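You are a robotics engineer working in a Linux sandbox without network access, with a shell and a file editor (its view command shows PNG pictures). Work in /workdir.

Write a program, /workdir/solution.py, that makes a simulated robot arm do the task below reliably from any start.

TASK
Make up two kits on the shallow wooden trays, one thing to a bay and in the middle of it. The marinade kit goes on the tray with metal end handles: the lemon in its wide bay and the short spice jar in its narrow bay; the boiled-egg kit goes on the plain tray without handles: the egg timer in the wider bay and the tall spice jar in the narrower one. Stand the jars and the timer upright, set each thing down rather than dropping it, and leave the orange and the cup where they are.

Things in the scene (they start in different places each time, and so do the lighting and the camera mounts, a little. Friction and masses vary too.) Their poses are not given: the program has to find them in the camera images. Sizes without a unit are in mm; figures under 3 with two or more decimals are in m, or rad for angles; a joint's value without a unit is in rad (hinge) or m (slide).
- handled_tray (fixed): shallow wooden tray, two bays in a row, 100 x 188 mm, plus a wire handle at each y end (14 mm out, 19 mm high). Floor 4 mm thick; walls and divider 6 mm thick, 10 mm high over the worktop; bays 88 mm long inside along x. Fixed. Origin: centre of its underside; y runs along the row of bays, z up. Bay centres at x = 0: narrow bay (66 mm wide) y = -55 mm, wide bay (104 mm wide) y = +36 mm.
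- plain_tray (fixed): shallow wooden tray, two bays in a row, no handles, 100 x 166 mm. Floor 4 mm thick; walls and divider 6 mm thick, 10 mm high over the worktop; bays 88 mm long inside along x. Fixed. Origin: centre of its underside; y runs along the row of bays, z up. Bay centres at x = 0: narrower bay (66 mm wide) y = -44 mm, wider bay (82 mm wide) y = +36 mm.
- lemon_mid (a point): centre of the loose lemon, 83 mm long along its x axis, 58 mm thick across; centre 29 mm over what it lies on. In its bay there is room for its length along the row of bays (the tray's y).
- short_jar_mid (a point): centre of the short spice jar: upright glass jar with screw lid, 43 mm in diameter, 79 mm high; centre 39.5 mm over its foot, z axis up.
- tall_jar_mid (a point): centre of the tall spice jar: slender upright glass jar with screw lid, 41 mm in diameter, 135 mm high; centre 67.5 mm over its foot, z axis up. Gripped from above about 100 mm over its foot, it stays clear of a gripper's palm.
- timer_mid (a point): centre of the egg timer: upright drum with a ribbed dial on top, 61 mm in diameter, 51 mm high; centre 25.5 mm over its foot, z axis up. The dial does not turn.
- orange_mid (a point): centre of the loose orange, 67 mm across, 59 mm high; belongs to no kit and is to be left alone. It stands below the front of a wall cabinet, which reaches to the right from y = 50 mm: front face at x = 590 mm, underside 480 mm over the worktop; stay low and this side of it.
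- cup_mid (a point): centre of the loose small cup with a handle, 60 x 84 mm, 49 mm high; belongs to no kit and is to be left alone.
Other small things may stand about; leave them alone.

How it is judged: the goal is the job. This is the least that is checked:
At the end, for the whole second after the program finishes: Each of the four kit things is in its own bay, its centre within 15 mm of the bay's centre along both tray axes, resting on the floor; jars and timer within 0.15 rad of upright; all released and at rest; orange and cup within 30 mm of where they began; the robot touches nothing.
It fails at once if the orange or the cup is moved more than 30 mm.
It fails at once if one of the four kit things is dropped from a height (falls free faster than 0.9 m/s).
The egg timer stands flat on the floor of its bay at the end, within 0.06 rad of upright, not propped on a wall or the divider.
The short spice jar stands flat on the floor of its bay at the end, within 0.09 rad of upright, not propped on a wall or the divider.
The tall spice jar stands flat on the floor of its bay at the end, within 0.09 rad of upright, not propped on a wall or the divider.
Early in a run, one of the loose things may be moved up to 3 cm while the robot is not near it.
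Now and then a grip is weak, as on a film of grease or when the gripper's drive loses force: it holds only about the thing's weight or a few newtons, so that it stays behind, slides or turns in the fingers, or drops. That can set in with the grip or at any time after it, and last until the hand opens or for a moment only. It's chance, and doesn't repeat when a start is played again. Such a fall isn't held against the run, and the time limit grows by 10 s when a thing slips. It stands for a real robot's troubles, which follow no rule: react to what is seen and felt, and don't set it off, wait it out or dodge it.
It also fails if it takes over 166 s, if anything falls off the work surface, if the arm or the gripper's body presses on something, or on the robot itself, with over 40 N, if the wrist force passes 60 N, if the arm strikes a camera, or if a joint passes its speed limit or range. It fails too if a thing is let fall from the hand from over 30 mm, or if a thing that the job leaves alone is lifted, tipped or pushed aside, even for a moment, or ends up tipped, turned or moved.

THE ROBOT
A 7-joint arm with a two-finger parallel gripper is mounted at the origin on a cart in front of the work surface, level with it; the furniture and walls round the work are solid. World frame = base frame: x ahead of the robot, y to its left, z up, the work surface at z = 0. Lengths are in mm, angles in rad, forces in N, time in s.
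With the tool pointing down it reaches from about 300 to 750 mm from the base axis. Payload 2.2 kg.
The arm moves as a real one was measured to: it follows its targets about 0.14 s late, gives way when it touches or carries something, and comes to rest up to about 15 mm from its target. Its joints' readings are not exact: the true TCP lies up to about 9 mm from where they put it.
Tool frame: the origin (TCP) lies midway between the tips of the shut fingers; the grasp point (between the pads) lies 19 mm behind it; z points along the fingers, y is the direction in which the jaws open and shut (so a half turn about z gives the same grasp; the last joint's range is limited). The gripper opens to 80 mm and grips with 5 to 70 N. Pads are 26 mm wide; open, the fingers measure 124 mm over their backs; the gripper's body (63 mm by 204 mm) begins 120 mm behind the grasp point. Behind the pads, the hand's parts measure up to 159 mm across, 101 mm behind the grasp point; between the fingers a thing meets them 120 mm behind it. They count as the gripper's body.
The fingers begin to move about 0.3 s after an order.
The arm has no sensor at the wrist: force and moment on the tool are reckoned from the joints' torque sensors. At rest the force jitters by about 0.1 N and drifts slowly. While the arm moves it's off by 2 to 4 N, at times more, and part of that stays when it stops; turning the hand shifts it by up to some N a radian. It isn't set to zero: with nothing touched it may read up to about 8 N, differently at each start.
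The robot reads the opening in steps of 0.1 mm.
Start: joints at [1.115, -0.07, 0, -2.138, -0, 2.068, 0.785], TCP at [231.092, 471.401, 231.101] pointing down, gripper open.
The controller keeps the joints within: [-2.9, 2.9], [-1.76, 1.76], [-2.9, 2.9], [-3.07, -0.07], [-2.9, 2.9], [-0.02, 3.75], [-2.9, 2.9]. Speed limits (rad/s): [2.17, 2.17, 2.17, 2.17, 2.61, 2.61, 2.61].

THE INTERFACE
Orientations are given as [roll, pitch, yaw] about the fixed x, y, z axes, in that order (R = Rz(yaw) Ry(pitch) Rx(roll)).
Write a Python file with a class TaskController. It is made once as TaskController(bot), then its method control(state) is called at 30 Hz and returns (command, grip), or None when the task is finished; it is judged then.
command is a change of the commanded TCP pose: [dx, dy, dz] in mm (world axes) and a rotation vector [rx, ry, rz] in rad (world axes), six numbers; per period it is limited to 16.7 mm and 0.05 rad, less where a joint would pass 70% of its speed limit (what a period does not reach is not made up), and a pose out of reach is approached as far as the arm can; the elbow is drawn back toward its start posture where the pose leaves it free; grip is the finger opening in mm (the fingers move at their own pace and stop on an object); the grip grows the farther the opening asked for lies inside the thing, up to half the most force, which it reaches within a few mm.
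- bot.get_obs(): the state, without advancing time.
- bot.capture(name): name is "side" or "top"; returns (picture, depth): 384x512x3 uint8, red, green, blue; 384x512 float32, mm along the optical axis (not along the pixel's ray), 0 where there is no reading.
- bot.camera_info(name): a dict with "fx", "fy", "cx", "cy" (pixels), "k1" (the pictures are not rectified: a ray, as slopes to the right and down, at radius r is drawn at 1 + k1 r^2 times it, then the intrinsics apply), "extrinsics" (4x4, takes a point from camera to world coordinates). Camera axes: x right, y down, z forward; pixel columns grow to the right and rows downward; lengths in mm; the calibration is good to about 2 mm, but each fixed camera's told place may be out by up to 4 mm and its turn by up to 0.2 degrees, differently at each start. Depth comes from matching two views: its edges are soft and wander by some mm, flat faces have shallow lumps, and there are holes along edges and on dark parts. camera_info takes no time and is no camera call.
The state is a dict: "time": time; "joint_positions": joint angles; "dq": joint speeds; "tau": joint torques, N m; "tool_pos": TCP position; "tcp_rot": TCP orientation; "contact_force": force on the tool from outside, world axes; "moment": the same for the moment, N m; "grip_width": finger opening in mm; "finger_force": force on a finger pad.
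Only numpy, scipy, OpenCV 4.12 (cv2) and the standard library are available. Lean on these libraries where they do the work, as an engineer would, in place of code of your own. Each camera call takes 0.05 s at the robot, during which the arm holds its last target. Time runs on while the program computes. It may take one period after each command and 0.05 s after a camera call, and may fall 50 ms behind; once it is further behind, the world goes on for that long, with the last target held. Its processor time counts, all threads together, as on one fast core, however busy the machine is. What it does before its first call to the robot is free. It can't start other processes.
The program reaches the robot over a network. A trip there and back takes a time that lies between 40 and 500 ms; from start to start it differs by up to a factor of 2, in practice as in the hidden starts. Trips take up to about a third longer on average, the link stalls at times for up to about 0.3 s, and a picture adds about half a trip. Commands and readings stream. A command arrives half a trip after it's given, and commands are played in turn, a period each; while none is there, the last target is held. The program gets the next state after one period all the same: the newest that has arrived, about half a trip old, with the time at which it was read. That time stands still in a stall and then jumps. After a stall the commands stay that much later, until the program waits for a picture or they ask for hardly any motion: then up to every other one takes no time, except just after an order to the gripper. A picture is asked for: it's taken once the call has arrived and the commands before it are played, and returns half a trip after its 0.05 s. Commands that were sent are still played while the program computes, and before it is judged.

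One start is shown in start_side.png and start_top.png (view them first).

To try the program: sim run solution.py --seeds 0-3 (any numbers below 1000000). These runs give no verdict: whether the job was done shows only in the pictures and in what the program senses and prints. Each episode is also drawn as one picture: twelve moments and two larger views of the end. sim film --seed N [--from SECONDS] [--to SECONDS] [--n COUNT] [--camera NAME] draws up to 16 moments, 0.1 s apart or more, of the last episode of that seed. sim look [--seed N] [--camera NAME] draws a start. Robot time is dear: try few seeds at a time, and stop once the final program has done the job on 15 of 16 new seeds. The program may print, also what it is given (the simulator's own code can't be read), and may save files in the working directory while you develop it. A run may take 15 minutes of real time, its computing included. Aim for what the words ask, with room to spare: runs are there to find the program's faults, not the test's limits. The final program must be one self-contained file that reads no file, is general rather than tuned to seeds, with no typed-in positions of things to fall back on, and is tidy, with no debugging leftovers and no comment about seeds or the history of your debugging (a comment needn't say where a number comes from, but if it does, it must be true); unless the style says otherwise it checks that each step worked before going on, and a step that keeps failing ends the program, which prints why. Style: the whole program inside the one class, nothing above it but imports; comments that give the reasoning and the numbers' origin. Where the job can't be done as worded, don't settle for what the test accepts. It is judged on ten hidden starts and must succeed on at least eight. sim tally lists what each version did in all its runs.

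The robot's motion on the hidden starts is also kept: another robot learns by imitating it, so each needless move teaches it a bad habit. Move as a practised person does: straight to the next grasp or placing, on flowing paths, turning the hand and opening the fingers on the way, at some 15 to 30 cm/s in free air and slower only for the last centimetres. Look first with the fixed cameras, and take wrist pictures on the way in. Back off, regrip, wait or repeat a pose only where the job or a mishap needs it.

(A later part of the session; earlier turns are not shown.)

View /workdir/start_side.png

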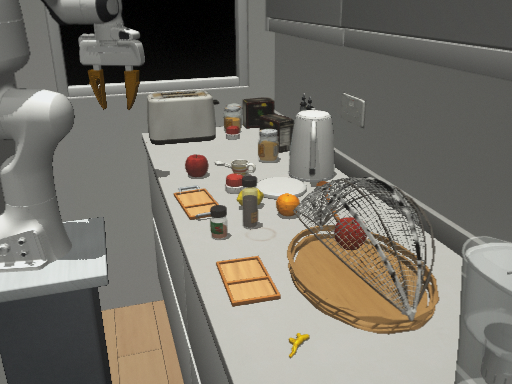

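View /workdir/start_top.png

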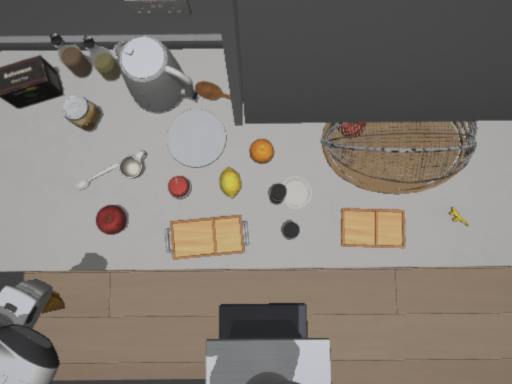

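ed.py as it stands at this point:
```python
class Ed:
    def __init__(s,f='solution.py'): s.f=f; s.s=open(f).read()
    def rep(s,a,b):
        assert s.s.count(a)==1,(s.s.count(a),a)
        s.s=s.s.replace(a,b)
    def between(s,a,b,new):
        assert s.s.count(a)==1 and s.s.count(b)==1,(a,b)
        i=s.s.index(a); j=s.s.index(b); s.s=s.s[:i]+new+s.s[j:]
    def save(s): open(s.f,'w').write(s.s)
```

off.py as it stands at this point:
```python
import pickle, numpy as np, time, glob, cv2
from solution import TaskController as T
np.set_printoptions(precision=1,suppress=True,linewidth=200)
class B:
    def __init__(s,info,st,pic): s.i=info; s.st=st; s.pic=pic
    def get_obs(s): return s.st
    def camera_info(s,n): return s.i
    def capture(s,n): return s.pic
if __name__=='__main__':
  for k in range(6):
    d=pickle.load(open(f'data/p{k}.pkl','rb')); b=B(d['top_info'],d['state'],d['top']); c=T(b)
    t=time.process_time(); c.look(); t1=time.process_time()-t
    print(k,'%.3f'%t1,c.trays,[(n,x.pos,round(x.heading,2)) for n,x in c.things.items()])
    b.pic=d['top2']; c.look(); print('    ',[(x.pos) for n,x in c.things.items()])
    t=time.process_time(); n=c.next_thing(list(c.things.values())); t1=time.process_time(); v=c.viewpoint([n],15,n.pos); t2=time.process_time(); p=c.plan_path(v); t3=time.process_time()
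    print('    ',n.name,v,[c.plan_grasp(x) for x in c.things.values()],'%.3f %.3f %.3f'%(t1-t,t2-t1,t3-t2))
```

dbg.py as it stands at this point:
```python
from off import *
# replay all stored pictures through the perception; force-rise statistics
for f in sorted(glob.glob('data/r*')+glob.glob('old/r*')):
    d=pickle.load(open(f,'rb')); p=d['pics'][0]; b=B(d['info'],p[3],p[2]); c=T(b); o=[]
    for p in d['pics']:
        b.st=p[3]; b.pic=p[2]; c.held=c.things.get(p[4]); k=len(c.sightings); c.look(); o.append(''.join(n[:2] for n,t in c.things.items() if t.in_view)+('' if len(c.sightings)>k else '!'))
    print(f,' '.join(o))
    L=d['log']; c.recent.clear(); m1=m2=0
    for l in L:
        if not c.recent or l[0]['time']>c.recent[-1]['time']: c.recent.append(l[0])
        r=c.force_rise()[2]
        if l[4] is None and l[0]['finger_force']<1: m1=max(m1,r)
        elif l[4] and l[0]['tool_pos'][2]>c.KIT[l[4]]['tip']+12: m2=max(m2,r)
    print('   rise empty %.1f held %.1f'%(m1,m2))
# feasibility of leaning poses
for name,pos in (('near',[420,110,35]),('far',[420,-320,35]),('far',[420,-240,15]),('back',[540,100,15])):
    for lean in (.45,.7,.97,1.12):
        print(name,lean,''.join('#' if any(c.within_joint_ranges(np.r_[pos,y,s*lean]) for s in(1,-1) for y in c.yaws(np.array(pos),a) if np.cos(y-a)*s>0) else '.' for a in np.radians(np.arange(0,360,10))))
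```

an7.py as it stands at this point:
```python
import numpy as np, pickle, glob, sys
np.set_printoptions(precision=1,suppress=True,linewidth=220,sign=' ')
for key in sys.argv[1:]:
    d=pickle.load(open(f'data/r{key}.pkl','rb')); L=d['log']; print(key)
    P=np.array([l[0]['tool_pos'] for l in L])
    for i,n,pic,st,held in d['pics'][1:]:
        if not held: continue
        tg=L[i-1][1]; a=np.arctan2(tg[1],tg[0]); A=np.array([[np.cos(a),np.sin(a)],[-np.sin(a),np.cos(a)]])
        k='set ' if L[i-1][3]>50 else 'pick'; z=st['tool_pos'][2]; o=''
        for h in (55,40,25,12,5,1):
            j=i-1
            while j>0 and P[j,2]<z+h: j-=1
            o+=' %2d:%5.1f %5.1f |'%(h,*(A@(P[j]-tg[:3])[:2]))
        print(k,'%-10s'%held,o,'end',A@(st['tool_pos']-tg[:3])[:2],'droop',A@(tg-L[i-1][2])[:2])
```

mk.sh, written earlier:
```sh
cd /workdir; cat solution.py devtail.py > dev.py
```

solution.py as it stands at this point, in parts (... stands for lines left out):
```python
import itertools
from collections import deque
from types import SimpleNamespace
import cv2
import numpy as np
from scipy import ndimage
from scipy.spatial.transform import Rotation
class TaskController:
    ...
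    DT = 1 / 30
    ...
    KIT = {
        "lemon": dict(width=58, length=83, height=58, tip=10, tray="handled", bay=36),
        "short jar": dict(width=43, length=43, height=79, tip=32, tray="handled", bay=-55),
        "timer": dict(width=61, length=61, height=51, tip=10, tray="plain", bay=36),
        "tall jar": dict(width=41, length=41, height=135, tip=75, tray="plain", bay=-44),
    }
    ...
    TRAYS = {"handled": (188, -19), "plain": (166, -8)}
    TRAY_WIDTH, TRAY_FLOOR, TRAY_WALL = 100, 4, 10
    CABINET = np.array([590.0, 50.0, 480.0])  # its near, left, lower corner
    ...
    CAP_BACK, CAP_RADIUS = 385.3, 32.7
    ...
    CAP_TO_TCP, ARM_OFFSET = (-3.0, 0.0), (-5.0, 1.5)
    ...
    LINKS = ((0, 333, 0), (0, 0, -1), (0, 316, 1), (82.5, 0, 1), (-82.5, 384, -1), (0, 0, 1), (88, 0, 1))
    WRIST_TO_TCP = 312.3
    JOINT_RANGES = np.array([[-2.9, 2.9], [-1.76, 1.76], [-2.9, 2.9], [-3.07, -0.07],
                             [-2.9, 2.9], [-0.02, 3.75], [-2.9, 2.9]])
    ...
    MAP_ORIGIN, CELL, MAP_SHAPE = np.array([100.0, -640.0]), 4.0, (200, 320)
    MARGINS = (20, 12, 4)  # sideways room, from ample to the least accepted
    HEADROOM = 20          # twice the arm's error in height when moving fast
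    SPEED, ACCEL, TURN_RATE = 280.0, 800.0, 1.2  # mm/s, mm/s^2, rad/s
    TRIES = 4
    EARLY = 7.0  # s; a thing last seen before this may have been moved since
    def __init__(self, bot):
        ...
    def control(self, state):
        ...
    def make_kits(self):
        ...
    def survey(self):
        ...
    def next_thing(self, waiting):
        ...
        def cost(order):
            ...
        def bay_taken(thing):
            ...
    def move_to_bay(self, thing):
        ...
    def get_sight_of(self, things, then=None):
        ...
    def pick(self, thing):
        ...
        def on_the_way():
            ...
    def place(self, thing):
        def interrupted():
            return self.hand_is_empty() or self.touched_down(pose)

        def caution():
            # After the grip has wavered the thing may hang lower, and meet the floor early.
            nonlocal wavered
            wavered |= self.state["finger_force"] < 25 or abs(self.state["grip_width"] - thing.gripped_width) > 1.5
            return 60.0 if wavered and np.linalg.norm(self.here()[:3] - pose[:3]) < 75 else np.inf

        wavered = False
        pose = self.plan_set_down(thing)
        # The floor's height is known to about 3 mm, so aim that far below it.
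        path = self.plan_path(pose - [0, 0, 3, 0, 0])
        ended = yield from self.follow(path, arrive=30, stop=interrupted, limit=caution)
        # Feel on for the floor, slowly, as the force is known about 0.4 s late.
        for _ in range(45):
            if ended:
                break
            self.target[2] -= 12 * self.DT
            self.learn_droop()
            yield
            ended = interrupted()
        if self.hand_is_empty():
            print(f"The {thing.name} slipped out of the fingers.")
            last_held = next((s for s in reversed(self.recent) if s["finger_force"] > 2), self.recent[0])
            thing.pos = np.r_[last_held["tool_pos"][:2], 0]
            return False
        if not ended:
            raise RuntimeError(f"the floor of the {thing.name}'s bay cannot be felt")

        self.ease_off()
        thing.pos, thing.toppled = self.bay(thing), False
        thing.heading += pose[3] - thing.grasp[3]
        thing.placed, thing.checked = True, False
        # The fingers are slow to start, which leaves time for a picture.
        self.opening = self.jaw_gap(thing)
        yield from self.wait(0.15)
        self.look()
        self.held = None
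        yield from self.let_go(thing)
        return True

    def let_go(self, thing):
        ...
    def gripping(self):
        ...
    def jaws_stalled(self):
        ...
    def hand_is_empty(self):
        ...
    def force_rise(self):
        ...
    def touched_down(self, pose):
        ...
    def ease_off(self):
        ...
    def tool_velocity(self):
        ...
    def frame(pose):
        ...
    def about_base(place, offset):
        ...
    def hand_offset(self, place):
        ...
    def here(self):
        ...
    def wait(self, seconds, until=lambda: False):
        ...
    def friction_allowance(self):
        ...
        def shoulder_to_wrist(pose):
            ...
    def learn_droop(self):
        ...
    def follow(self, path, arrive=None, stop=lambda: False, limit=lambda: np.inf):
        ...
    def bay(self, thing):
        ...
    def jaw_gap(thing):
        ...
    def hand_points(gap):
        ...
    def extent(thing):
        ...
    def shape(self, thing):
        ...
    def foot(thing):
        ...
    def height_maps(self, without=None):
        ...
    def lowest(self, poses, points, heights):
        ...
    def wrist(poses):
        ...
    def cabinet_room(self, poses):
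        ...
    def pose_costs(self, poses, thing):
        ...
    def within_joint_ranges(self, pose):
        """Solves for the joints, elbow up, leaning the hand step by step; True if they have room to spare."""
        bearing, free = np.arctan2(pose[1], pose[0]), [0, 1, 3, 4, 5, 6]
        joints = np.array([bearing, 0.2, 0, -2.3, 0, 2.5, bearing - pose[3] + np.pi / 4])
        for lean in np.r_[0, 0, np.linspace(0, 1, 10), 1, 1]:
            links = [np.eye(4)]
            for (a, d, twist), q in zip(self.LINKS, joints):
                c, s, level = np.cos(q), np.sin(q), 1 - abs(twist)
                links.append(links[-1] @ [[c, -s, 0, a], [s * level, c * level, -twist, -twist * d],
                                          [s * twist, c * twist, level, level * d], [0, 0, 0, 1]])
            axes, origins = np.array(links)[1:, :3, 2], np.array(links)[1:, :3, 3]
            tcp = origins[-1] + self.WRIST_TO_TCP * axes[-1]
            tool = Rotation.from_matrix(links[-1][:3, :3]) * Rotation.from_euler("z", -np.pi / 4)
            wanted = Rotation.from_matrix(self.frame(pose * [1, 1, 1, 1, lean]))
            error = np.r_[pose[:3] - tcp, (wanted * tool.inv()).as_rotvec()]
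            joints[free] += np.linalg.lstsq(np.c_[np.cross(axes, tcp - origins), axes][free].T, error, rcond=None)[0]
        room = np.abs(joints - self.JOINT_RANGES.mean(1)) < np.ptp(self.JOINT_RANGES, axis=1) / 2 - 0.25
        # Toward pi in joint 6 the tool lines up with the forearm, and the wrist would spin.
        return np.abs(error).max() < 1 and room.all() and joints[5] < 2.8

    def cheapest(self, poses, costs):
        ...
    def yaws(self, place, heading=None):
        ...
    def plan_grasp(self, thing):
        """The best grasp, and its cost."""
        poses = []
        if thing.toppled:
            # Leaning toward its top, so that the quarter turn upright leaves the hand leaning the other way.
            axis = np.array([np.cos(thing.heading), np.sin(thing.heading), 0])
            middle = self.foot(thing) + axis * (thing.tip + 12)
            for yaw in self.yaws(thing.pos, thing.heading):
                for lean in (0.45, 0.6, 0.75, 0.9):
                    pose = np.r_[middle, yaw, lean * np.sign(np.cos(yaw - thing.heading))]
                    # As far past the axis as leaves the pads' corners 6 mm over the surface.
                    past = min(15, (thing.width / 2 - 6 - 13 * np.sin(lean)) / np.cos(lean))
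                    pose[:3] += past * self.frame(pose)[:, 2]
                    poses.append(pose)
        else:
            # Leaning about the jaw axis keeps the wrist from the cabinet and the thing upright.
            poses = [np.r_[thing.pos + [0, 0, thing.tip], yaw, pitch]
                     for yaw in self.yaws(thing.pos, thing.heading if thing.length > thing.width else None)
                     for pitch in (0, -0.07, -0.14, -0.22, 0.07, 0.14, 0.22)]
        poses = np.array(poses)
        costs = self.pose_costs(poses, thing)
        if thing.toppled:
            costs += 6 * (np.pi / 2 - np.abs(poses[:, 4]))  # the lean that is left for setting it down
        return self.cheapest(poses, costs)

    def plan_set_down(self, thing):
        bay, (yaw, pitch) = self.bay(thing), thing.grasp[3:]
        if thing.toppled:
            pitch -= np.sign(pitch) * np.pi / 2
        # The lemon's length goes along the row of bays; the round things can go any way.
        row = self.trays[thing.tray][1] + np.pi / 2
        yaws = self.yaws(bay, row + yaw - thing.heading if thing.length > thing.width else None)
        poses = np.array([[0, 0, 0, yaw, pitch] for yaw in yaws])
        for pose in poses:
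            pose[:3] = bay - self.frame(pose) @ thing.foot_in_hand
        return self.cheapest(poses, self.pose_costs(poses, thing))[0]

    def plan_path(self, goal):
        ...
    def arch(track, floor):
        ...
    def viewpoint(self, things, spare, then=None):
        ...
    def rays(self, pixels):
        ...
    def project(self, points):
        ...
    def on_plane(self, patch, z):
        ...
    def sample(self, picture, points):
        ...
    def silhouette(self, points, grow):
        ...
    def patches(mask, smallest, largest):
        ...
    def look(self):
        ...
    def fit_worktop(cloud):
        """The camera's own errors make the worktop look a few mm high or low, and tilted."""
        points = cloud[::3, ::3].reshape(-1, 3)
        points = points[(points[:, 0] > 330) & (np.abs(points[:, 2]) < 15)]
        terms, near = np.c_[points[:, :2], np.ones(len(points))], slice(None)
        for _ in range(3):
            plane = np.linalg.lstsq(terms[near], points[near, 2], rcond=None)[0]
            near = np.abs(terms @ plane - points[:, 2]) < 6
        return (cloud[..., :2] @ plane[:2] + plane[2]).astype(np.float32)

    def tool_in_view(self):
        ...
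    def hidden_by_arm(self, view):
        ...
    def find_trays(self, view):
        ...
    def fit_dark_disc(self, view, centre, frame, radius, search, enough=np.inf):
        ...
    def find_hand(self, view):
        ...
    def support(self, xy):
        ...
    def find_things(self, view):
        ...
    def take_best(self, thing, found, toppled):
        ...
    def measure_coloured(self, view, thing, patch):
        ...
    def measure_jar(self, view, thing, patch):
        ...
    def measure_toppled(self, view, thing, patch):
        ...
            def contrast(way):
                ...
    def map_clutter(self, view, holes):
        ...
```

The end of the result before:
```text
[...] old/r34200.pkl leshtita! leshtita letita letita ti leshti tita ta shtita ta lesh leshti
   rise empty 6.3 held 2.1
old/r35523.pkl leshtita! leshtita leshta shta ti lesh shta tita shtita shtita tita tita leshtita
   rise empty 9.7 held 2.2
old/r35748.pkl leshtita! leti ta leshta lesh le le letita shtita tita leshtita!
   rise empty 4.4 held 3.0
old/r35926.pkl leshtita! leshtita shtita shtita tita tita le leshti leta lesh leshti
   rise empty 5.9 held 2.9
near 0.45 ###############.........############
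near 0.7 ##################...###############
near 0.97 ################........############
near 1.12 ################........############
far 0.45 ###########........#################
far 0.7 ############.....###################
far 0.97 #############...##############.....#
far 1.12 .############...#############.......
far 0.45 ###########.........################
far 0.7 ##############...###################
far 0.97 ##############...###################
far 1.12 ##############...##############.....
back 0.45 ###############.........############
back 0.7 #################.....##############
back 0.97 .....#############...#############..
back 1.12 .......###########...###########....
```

```bash
cd /workdir; python3 - <<'E'
from ed import Ed
e=Ed()
e.rep('''        for lean in np.r_[0, 0, np.linspace(0, 1, 10), 1, 1]:
''','''        for lean in np.r_[0, 0, np.linspace(0, 1, 10), 1, 1]:
''')
e.rep('''rcond=None)[0]
        room = np.abs(joints''','''rcond=None)[0]
            # Toward pi in joint 6 the tool lines up with the forearm, and the wrist would spin.
            if lean > 0 and joints[5] > 2.82:
                return False
        room = np.abs(joints''')
e.rep('''        # Toward pi in joint 6 the tool lines up with the forearm, and the wrist would spin.
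        return np.abs(error).max() < 1 and room.all() and joints[5] < 2.8
''','''        return np.abs(error).max() < 1 and room.all()
''')
e.rep('''so that the quarter turn upright leaves the hand leaning the other way.
''','''so that the quarter turn upright leaves the hand leaning the other way.
            # Failing that, without a lean, which only serves to turn it to a better heading.
''')
e.rep("for lean in (0.45, 0.6, 0.75, 0.9):","for lean in (0.0, 0.55, 0.7, 0.85, 1.0):")
e.rep('''            costs += 6 * (np.pi / 2 - np.abs(poses[:, 4]))  # the lean that is left for setting it down
''','''            costs += 8 * np.abs(np.abs(poses[:, 4]) - 0.8)  # best with the quarter turn shared evenly
''')
e.rep('''    def plan_set_down(self, thing):''','''    def plan_turn(self, thing):
        """Where to lay a toppled thing down again with its top away from the base and room about it."""
        poses = np.array([np.r_[thing.grasp[:3], yaw, 0] for yaw in self.yaws(thing.pos)])
        turns = poses[:, 3] - thing.grasp[3]
        outward = np.cos(thing.heading + turns - np.arctan2(thing.pos[1], thing.pos[0]))
        blocked = self.lowest(poses, thing.shape_in_hand, self.height_maps(without=thing)[1]) > poses[:, 2] + 5
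        costs = self.pose_costs(poses, thing) + 10 * (outward < 0) + 10 * (np.abs(turns) < 0.7) + 100 * blocked
        return poses[costs.argmin()]

    def plan_set_down(self, thing):''')
e.rep('''        pose = self.plan_set_down(thing)
''','''        only_turning = thing.toppled and thing.grasp[4] == 0
        pose = self.plan_turn(thing) if only_turning else self.plan_set_down(thing)
''')
e.rep('''f"the floor of the {thing.name}'s bay cannot be felt")''','''f"nothing can be felt under the {thing.name}")''')
e.rep('''        thing.pos, thing.toppled = self.bay(thing), False
        thing.heading += pose[3] - thing.grasp[3]
''','''        thing.heading += pose[3] - thing.grasp[3]
        if only_turning:
            yield from self.let_go(thing)
            return False
        thing.pos, thing.toppled = self.bay(thing), False
''')
e.save()
E
cat > dbg2.py <<'E'
from off import *
for f in ('old/r35523.pkl','old/r34200.pkl','old/r35926.pkl'):
    d=pickle.load(open(f,'rb')); p=d['pics'][0]; c=T(B(d['info'],p[3],p[2])); c.recent.clear()
    for l in d['log']:
        if not c.recent or l[0]['time']>c.recent[-1]['time']: c.recent.append(l[0])
        r=c.force_rise()[2]
        if l[4] is None and r>5: print(f,'%.2f %.1f'%(l[0]['time'],r),l[0]['tool_pos'],l[0]['contact_force'],l[0]['grip_width'])
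E
python3 dbg2.py;  OMP_NUM_THREADS=1 python3 dbg.py | tail -16
sh mk.sh; (cat dev.py; sed 's/__DROP__/{"tall jar":30,"short jar":25}/' droptail.py) > drop.py; sim run drop.py --seeds 8-9
```

```text
old/r35523.pkl 9.33 13.8 [ 431.7 -226.9   14. ] [-5.2  3.1 11.3] 55.146
old/r35523.pkl 9.78 9.7 [ 433.2 -226.8   14.4] [ 1.8 -1.3 -1.9] 65.953
old/r35523.pkl 9.82 5.5 [ 433.9 -226.8   14.7] [ 2.8 -0.4 -1.1] 69.993
old/r35523.pkl 24.75 10.9 [426.3 168.   12.1] [-9.2  0.1  9. ] 52.621
old/r35523.pkl 25.38 7.6 [428.1 168.2  12.2] [-1.5  1.6 -1.9] 65.852
old/r35523.pkl 34.14 8.7 [413.3  86.7  35.7] [-5.1  0.9  4.2] 40.703
old/r35523.pkl 34.74 7.2 [414.1  87.   35.7] [-1.9  2.1 -0.5] 56.358
old/r35523.pkl 34.77 5.2 [414.1  87.   35.8] [-1.9  1.6 -0.9] 58.882999999999996
old/r34200.pkl 7.91 7.2 [410.9  84.1  36.4] [-3.7 -1.9  4.4] 39.895
old/r34200.pkl 14.71 7.2 [ 420.5 -317.2   77.8] [-2.5  2.2  3.1] 37.976000000000006
old/r34200.pkl 31.87 8.9 [ 428.5 -236.5   13.9] [-3.7  3.1  6.8] 54.035
old/r34200.pkl 32.46 6.3 [ 429.1 -236.5   14. ] [-1.7  0.1 -2.3] 64.842
old/r35926.pkl 8.46 7.9 [429.9 178.6  13. ] [-3.5 -0.2  6.2] 52.419
old/r35926.pkl 8.82 7.9 [429.9 178.6  13. ] [-3.4 -0.7  6.1] 52.419
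old/r35926.pkl 8.86 6.9 [430.  178.6  13. ] [-1.8 -0.6  3.4] 53.833
old/r35926.pkl 13.94 8.0 [419.7  89.6  35.2] [-4.4 -1.8  6. ] 40.602
old/r35926.pkl 14.28 8.2 [419.7  89.6  35.1] [-4.  -1.9  5.9] 40.602
old/r35926.pkl 14.32 8.0 [419.7  89.6  35.2] [-3.9 -1.7  5.4] 40.804
old/r35926.pkl 14.37 5.9 [419.7  89.7  35.1] [-0.6 -0.7 -0.3] 43.43000000000001
old/r35926.pkl 27.11 7.9 [ 430.  -256.5   15.1] [-4.6  1.1  7. ] 55.550000000000004
old/r35926.pkl 27.56 8.6 [ 430.  -256.4   15. ] [-4.5  1.3  8.6] 55.550000000000004
old/r35926.pkl 27.59 7.8 [ 430.  -256.5   15. ] [-3.5  0.8  4.3] 56.86300000000001
old/r35926.pkl 27.62 5.8 [ 430.  -256.4   15. ] [-1.9  0.2  1. ] 58.378
near 0.45 ###############..........###########
near 0.7 ###############..........###########
near 0.97 ###############..........###########
near 1.12 ###############..........###########
far 0.45 ###########........#################
far 0.7 ##########.........#################
far 0.97 ##########.........###########.....#
far 1.12 .#########.........##########.......
far 0.45 ##########...........###############
far 0.7 ##########...........###############
far 0.97 ##########...........###############
far 1.12 ##########...........##########.....
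back 0.45 ###############.........############
back 0.7 ###############.........############
back 0.97 .....##########.........##########..
back 1.12 .......########.........########....
seed 8: ran (30.57 s, 0.26 s of it while the program computed)
  peaks (forces smoothed over 0.04 s; joint_speed as a share of its limit): {'wrist_N': 13.06, 'joint_speed': 0.32}
  printed:
    0.3 look off none dq0.00 le sh ti ta   lemon[428. -73.] short jar[519. -13.] timer[539. 215.] tall jar[545. 101.]
    3.1 look off [ 1.  -0.3  3.3] le sh   MOVED lemon [17.6  4.   0. ] toppled=False 2.81
    5.4 look off [0.4 0.7 3.1] ti  
    5.4 PICK short jar err [1.1 1.1 1. ] yaw 1.11 pitch 0.00 w 40.6 F 35
    5.7 INDUCED DROP short jar
    6.2 WEAK short jar 10.681261238530624 [520.4  -5.   70. ]
    The short jar slipped out of the fingers.
    8.0 look off [ 0.9 -0.1  2.7] le sh   MOVED short jar [ 57.7 -73.7   0. ] toppled=True 0.01
    8.4 look off [ 1. -0.  3.] le sh  
    11.3 look off [ 0.7 -0.1  2.9] ti ta  
    11.3 PICK lemon err [ 0.9 -0.1  8.1] yaw -0.30 pitch 0.00 w 50.9 F 35
    15.0 SET lemon err [0.3 0.6 0.3] rise [-2.4 -1.3  3.5] yaw 1.65 0.00 w 50.9
    15.5 look off [ 0.6 -0.1  2.7] sh ta  
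    18.6 look off [0.2 0.5 2.6] sh  
    18.6 PICK tall jar err [0.2 0.8 1.6] yaw 1.65 pitch 0.00 w 38.0 F 35
    18.9 INDUCED DROP tall jar
    19.4 WEAK tall jar 21.681715121667366 [549.4  99.1 119.3]
    The tall jar slipped out of the fingers.
    21.2 look off [ 1.4 -0.6  3. ] le ti ta   MOVED tall jar [-109.3   -6.8    4. ] toppled=True 2.67
    21.6 look off [ 1.3 -0.1  2.5] le ti ta  
    24.6 look off [-0.1 -0.2  3. ] sh  
    24.6 PICK timer err [ 0.6 -0.8  4.3] yaw 2.10 pitch 0.00 w 54.0 F 35
    28.2 SET timer err [ 1.2  1.1 -0.7] rise [-3.4  0.7  4.7] yaw 2.10 0.00 w 54.0
    28.8 look off [0.5 0.8 3.7] le sh ta  
    Stopped: there is no room for the hand at the short jar
    END 33197 [('lemon', [-0.0, 3.4]), ('short jar', [157.6, -182.9]), ('timer', [0.0, 0.0]), ('tall jar', [9.7, 420.4])]
seed 9: ran (52.37 s, 0.37 s of it while the program computed)
  peaks (forces smoothed over 0.04 s; joint_speed as a share of its limit): {'wrist_N': 12.89, 'joint_speed': 0.6}
  printed:
    0.4 look off none dq0.00 le sh ti ta   lemon[433. -64.] short jar[561. 232.] timer[554.  96.] tall jar[542.  -6.]
    2.7 look off [6.9 1.5 2.5] le ti ta  
    5.0 look off [5.1 3.4 3.8] le ta  
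    5.0 PICK timer err [-1.   2.8  2.4] yaw 1.11 pitch 0.07 w 55.7 F 35
    7.1 SET timer err [-1.6  1.7 -1.4] rise [-2.2 -0.4  5.2] yaw 1.11 0.07 w 55.7
    7.6 look off [6.1 2.3 4.3] le ta  
    10.8 look off [6.2 3.6 2.7] sh ti   MOVED short jar [-12.8  19.2   0. ] toppled=False 0.00
    10.8 PICK tall jar err [ 2.   0.6 -0.6] yaw 1.11 pitch -0.14 w 38.6 F 35
    11.1 INDUCED DROP tall jar
    11.6 WEAK tall jar 13.913709553125955 [543.5  -5.9 114.8]
    The tall jar slipped out of the fingers.
    13.4 look off [5.  2.6 4.1] le ta   MOVED tall jar [-4.3 19.6  0. ] toppled=False 0.00
    13.7 look off [6.1 2.3 2.3] le ta   MOVED tall jar [6.2 0.2 0. ] toppled=False 0.00
    14.0 look off [6.3 2.5 2.1] le ta   MOVED tall jar [ 4.2 -2.1  0. ] toppled=False 0.00
    14.4 look off [6.3 2.4 2.8] le ta   MOVED tall jar [-7.3 -7.6  0. ] toppled=False 0.00
    14.7 look off [6.2 2.5 2.6] le ta   MOVED tall jar [6.1 1.6 0. ] toppled=False 0.00
    15.1 look off [6.3 2.4 3. ] le ta   MOVED tall jar [-3.2  1.2  0. ] toppled=False 0.00
    15.4 look off [6.3 2.4 2.3] le ta  
    15.7 look off [6.3 2.5 2.2] le ta  
    18.1 look off [6.3 3.1 2.2] sh ti  
    18.2 PICK tall jar err [0.9 0.7 3. ] yaw 1.05 pitch -0.14 w 38.7 F 35
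    20.6 SET tall jar err [-0.1 -1.5 -0.3] rise [-1.7 -2.5  4.1] yaw 1.05 -0.14 w 38.6
    21.1 look off [6.8 2.6 2.7] le sh  
    24.2 look off [5.4 2.3 1.8] le ta  
    24.2 PICK short jar err [ 1.2 -0.6  1. ] yaw 1.05 pitch 0.00 w 40.7 F 35
    24.4 INDUCED DROP short jar
    24.9 WEAK short jar 0.8455418609082699 [550.2 241.5  74.6]
    The short jar slipped out of the fingers.
    26.9 look off [6.7 2.4 2.8] sh   MOVED short jar [-60.3  14.    0. ] toppled=True 2.82
    27.3 look off [6.7 2.4 2.2] sh  
    28.6 look off [6.7 2.4 3.4] le sh  
    31.6 look off [6.5 2.4 3.4] sh ti ta  
    31.6 PICK lemon err [0.3 0.3 8.7] yaw -0.43 pitch 0.00 w 52.5 F 35
    35.0 SET lemon err [ 0.2 -0.3  0.2] rise [-0.6  0.7  3.8] yaw -1.49 0.00 w 52.5
    35.4 look off [5.9 2.9 1.6] sh ti ta   MOVED short jar [ 2.5 -1.3  0. ] toppled=True 2.78
    42.2 look off none dq0.10 le ti ta  
    42.2 PICK short jar err [ 3.1 -1.7  3.7] yaw 2.78 pitch 0.85 w 40.6 F 35
    47.4 SET short jar err [ 5.   2.5 -0.1] rise [-0.5 -0.3  5. ] yaw 1.20 -0.72 w 40.5
    47.9 look off none dq0.06 le ti ta  
    50.9 look off [6.7 2.4 2.9] le sh ti ta  
    Both kits are made up.
    END 32939 [('lemon', [1.6, -0.6]), ('short jar', [7.4, -0.6]), ('timer', [-2.6, 3.1]), ('tall jar', [0.3, -0.2])]
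seed 8 drawn, picture: /workdir/pics/film_19_8.png
seed 9 drawn, picture: /workdir/pics/film_19_9.png
2 run
```

View /workdir/pics/film_19_8.png

```bash
cd /workdir; python3 tr.py 33197 10 11.6 2 | cut -c1-200;  python3 tr.py 32939 30.3 31.8 2; python3 an7.py 33197 32939; sim film --seed 9 --from 37 --to 50 --n 12
```

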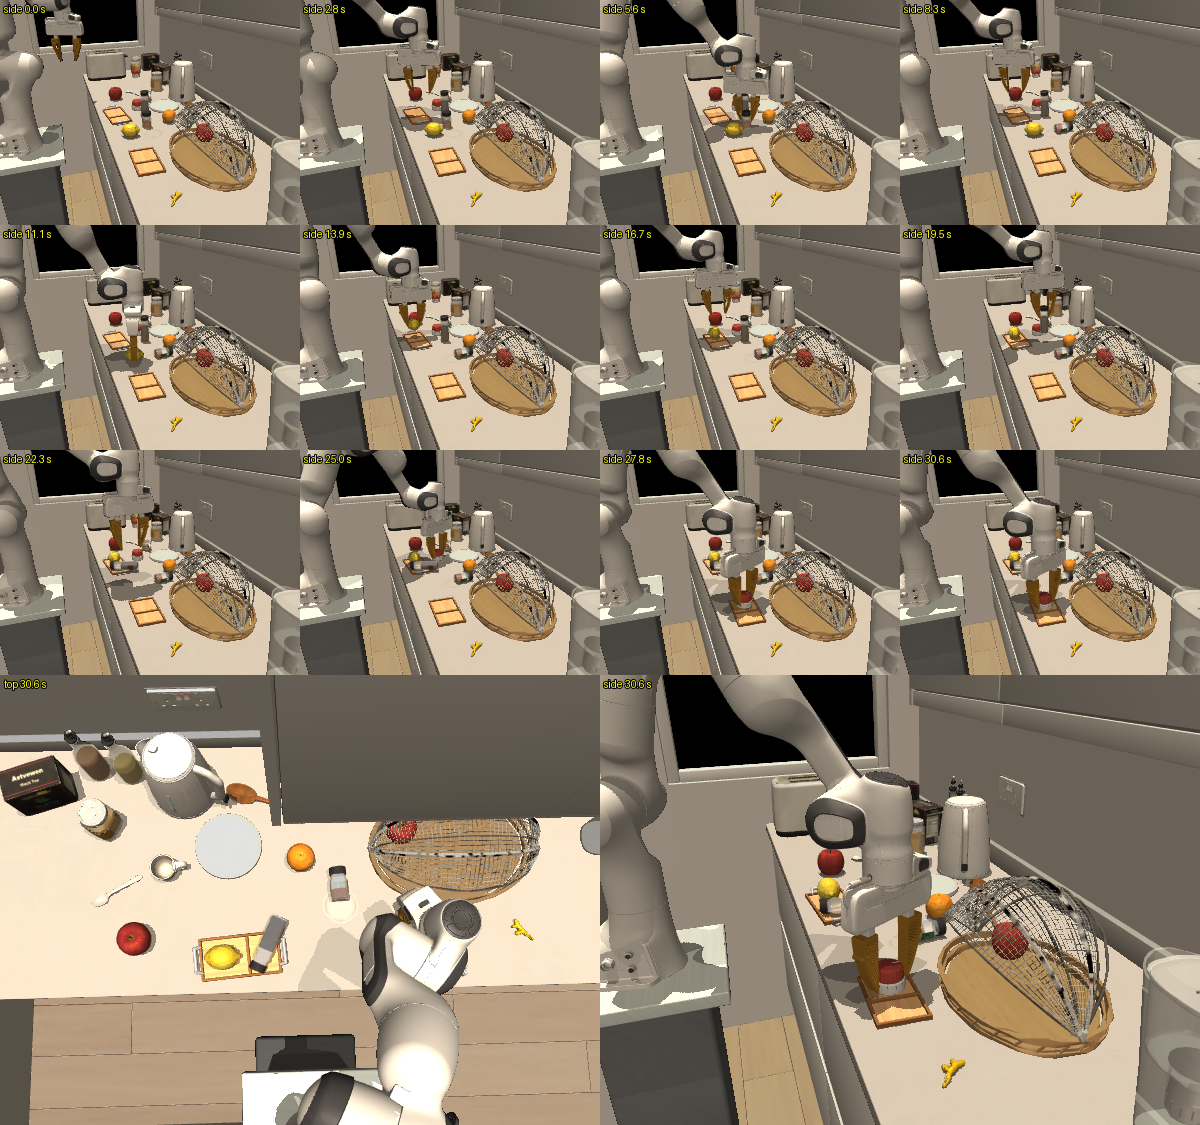

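```text
10.03 [449.3 -70.9  35.3] droop [-2.3  0.5 -6.9] err [-2.3 21.9 79.9] tilt [ 14.5  -6.1 127.3] F [-4.2  6.8  2.9] 80.0 80.0 0.0
10.12 [449.3 -71.   28.9] droop [-2.2  0.5 -6.9] err [-0.3  8.  73.4] tilt [10.9 -7.8 65.8] F [-2.9  7.   1.9] 80.0 80.0 0.0
10.20 [449.3 -71.   23.6] droop [-2.2  0.4 -6.9] err [ 1.2  1.  63.8] tilt [ 5.6 -7.  39. ] F [-1.6  7.4  3.7] 80.0 80.0 0.0
10.26 [449.3 -71.1  19.3] droop [-2.   0.1 -6.8] err [ 1.7 -1.2 56.8] tilt [ 1.3 -5.4 30.7] F [-0.5  7.1  3.4] 80.0 80.0 0.0
10.32 [449.3 -71.1  15.8] droop [-1.6 -0.3 -6.8] err [ 1.7 -2.1 49.1] tilt [-2.8 -3.  26.8] F [-0.7  7.6  0.4] 80.0 80.0 0.0
10.39 [449.3 -71.1  12.7] droop [-1.4 -0.7 -6.8] err [ 1.2 -2.1 39.2] tilt [-6.5  0.6 24.5] F [-1.3  8.3 -0.1] 23.200000000000003 80.0 0.0
10.47 [449.3 -71.2   9.7] droop [-1.4 -0.9 -6.8] err [ 0.8 -1.7 31.7] tilt [-8.6  3.6 23.7] F [-1.1  9.   0.7] 23.200000000000003 80.0 0.0
10.53 [449.3 -71.2   7.8] droop [-1.5 -0.9 -6.8] err [ 0.7 -1.1 26.4] tilt [-9.7  5.3 23.2] F [-2.4  8.1  1.1] 23.200000000000003 80.0 0.0
10.58 [449.3 -71.2   6.9] droop [-1.6 -0.8 -6.8] err [ 0.6 -0.7 23.1] tilt [-10.2   6.1  22.9] F [-1.8  9.8  1.5] 23.200000000000003 80.0 0.0
10.66 [449.3 -71.2   6.9] droop [-1.6 -0.8 -6.8] err [ 0.6 -0.2 18.4] tilt [-10.6   6.6  22.7] F [-2.6  7.8  2.6] 23.200000000000003 80.0 0.0
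10.72 [449.3 -71.2   6.9] droop [-1.6 -0.8 -6.8] err [ 0.7  0.1 15.3] tilt [-10.6   6.5  22.5] F [-2.2  7.5  1. ] 23.200000000000003 80.0 0.0
10.78 [449.3 -71.2   6.9] droop [-1.6 -0.8 -6.8] err [ 0.9  0.3 13.3] tilt [-10.5   6.1  22.2] F [-1.   9.3  0.9] 23.200000000000003 80.0 0.0
10.85 [449.3 -71.2   6.9] droop [-1.6 -0.8 -6.8] err [ 1.   0.4 11.3] tilt [-10.4   5.7  21.9] F [-1.6  7.1  1.3] 23.200000000000003 80.0 0.0
11.35 [449.3 -71.2   8.8] droop [-1.1 -0.8 -6.4] err [0.8 0.3 6.4] tilt [-9.5  6.3 20.6] F [-2.7  9.5  2.8] 23.200000000000003 50.9 35.0
11.43 [449.3 -71.1  14. ] droop [-0.2 -0.9 -5.4] err [0.8 0.2 1.2] tilt [-9.4  6.3 20.6] F [-2.7  9.5  2.7] 23.200000000000003 50.9 35.0
11.47 [449.3 -71.1  22.9] droop [ 1.4 -1.1 -4.1] err [ 0.8  0.2 -7.7] tilt [-9.4  6.3 20.6] F [-2.7  9.5  2.7] 23.200000000000003 50.9 35.0
11.53 [449.3 -71.   33.6] droop [ 3.4 -1.4 -2.9] err [  0.8   0.1 -18.4] tilt [-9.4  6.3 20.6] F [-2.7  9.4  2.6] 23.200000000000003 50.9 35.0
11.58 [449.3 -70.7  44.3] droop [ 4.1 -1.4 -2.1] err [  0.8  -0.2 -29.1] tilt [-9.4  6.3 19. ] F [-2.7  9.4  2.7] 23.200000000000003 50.9 35.0
30.34 [431.7 -68.6  40.7] droop [-2.1  0.3 -6.9] err [ 1.7 12.6 80.4] tilt [  1.9  -4.5 124.3] F [-5.  -2.4 -0.9] 80.0 80.0 0.0
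30.42 [431.7 -68.6  33.4] droop [-2.1  0.3 -6.9] err [ 1.6  6.3 74.1] tilt [ 2.2 -5.4 74.3] F [-5.8 -4.7 -0.9] 80.0 80.0 0.0
30.49 [431.7 -68.6  27.4] droop [-2.   0.2 -6.9] err [ 1.4  2.5 65.1] tilt [ 1.8 -5.4 45.8] F [-4.4 -4.1 -1.7] 80.0 80.0 0.0
30.52 [431.7 -68.7  22.5] droop [-1.7  0.2 -6.9] err [ 1.3  1.9 64.8] tilt [ 1.5 -5.1 40. ] F [-5.7 -3.7 -0.6] 80.0 80.0 0.0
30.62 [431.6 -68.7  18.5] droop [-1.5  0.3 -6.9] err [ 0.8  1.1 47.5] tilt [-0.4 -2.  26.8] F [-5.2 -1.5 -1.8] 80.0 80.0 0.0
30.68 [431.6 -68.7  15.2] droop [-1.5  0.5 -6.9] err [ 0.5  1.  40.8] tilt [-1.6  0.3 23.8] F [-6.1 -1.9 -0.5] 23.200000000000003 80.0 0.0
30.74 [431.6 -68.7  12.2] droop [-1.6  0.6 -6.9] err [ 0.4  0.9 35.3] tilt [-2.7  2.4 22.2] F [-5.5 -3.4 -0.4] 23.200000000000003 80.0 0.0
30.82 [431.6 -68.7   9.3] droop [-1.7  0.7 -6.9] err [ 0.4  0.7 29.3] tilt [-3.7  4.2 21.2] F [-4.  -3.5 -0.9] 23.200000000000003 80.0 0.0
30.88 [431.6 -68.7   7.8] droop [-1.8  0.7 -6.9] err [ 0.2  0.7 24.7] tilt [-4.4  5.3 20.8] F [-5.5 -2.6 -0. ] 23.200000000000003 80.0 0.0
30.96 [431.6 -68.8   7.4] droop [-1.9  0.7 -6.9] err [ 0.1  0.6 20. ] tilt [-4.9  5.8 20.8] F [-4.3 -1.4 -0.8] 23.200000000000003 80.0 0.0
31.02 [431.6 -68.8   7.4] droop [-1.9  0.8 -6.9] err [ 0.2  0.5 17. ] tilt [-5.   5.8 20.8] F [-5.2 -1.7 -1.6] 23.200000000000003 80.0 0.0
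31.07 [431.6 -68.8   7.4] droop [-1.9  0.8 -6.9] err [ 0.3  0.5 14.6] tilt [-5.1  5.5 20.8] F [-5.4 -3.5  0.3] 23.200000000000003 80.0 0.0
31.15 [431.6 -68.8   7.4] droop [-1.9  0.8 -6.9] err [ 0.4  0.4 12.1] tilt [-5.1  5.  20.9] F [-6.1 -3.2 -0.1] 23.200000000000003 80.0 0.0
31.21 [431.6 -68.8   8.3] droop [-1.8  0.7 -6.8] err [0.4 0.4 9.6] tilt [-5.2  5.  20.9] F [-6.  -1.6 -1.2] 23.200000000000003 79.3 0.0
31.61 [431.6 -68.8  11.4] droop [-1.2  0.7 -6.2] err [0.2 0.3 4.4] tilt [-5.5  5.5 20.8] F [-7.1 -2.1  0.1] 23.200000000000003 52.5 35.0
31.68 [431.6 -68.8  18.5] droop [-0.   0.6 -5. ] err [ 0.3  0.4 -2.7] tilt [-5.5  5.4 20.8] F [-7.2 -2.1  0.1] 23.200000000000003 52.5 35.0
31.74 [431.6 -68.9  29. ] droop [ 1.8  0.3 -3.7] err [  0.3   0.4 -13.3] tilt [-5.5  5.4 20.8] F [-7.3 -2.   0. ] 23.200000000000003 52.5 35.0
33197
pick short jar   55: -0.0  -0.7 | 40:  0.3  -0.0 | 25:  0.1   0.7 | 12:  0.1   0.5 |  5:  0.6  -0.3 |  1:  0.8  -0.5 | end [ 1.6  0.2] droop [-3.8  0. ]
pick lemon       55:  2.0  -1.3 | 40:  1.8  -1.9 | 25:  1.1  -1.5 | 12:  0.7  -0.4 |  5:  0.8   0.4 |  1:  0.9   0.6 | end [ 0.8  0.4] droop [-1.4 -1.1]
set  lemon       55: -4.5  -6.7 | 40: -0.6   0.1 | 25: -0.3   1.2 | 12: -0.5   0.9 |  5: -0.1   0.1 |  1:  0.5  -0.1 | end [ 0.7  0.3] droop [-5.2  1. ]
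pick tall jar    55: -0.5  -3.0 | 40:  1.2  -2.6 | 25:  1.2  -2.6 | 12:  1.4  -1.3 |  5:  1.4   0.1 |  1:  1.4   0.1 | end [ 0.6  0.4] droop [-0.7 -2.1]
pick timer       55: -0.7   3.6 | 40: -0.3   3.9 | 25: -0.4   2.8 | 12: -0.5   0.6 |  5: -0.1  -0.6 |  1:  0.0  -0.9 | end [ 0.7 -1.1] droop [-7.5  1.5]
set  timer       55: -8.0  11.0 | 40: -2.3  -2.1 | 25: -1.1  -2.9 | 12: -0.9  -0.2 |  5: -0.4   1.1 |  1:  0.3   1.7 | end [ 1.   1.8] droop [-7.2  0.2]
32939
pick timer       55: -0.1  -5.3 | 40:  0.1  -4.9 | 25: -0.3  -2.5 | 12: -0.9  -0.6 |  5: -0.9   0.4 |  1: -0.5   0.8 | end [ 0.8  1. ] droop [-7.  -1.9]
set  timer       55: 33.6 -37.9 | 40: 10.1  -5.5 | 25: -0.4   2.1 | 12: -0.7   2.1 |  5: -0.9   2.1 |  1: -0.8   2.0 | end [-0.7  2.1] droop [-2.1  3.1]
pick tall jar    55:  0.5  -3.4 | 40:  1.6  -1.2 | 25:  1.5   0.5 | 12:  1.4   1.5 |  5:  1.1   1.1 |  1:  0.8   0.3 | end [ 1.3  0.2] droop [-1.5 -0.2]
pick tall jar    55:  1.1  -3.8 | 40:  2.0  -1.5 | 25:  1.4  -0.3 | 12:  1.1   1.6 |  5:  0.7   2.0 |  1:  0.6   1.8 | end [ 0.5  0.7] droop [-1.3 -1. ]
set  tall jar    55:  6.3  -3.7 | 40: -0.2  -1.9 | 25: -3.2  -4.1 | 12: -2.1  -4.6 |  5: -0.9  -3.0 |  1: -0.1  -1.3 | end [ 0.4 -0.8] droop [-2.9 -3.1]
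pick short jar   55: -1.5   3.8 | 40: -0.8   3.7 | 25: -0.8   3.1 | 12: -0.1   0.8 |  5:  0.7  -0.2 |  1:  0.9  -0.4 | end [ 1.1 -1.1] droop [-3.8  1.2]
pick lemon       55:  1.0   1.6 | 40:  0.4   1.1 | 25:  0.3   0.8 | 12:  0.1   0.6 |  5:  0.3   0.5 |  1:  0.4   0.4 | end [ 0.2  0.4] droop [-2.   0.4]
set  lemon       55: -6.7   6.4 | 40: -1.3  -0.4 | 25: -0.5  -1.5 | 12: -0.9  -0.8 |  5: -0.6   0.1 |  1: -0.0   0.4 | end [ 0.5 -0.1] droop [-4.8 -0.6]
pick short jar   55: -3.9  -0.2 | 40: -3.9  -0.5 | 25: -4.0  -2.4 | 12: -3.5  -3.8 |  5: -2.4  -3.4 |  1: -2.4  -3.4 | end [ 1.9 -3. ] droop [-7.5 -0.8]
set  short jar   55: -4.4  -6.6 | 40: -5.7  -5.6 | 25: -6.7  -2.5 | 12: -5.8   1.9 |  5: -2.2   5.4 |  1:  1.8   5.9 | end [ 2.5  4. ] droop [-6.1  2.9]
picture: /workdir/pics/part_1_9.png
```

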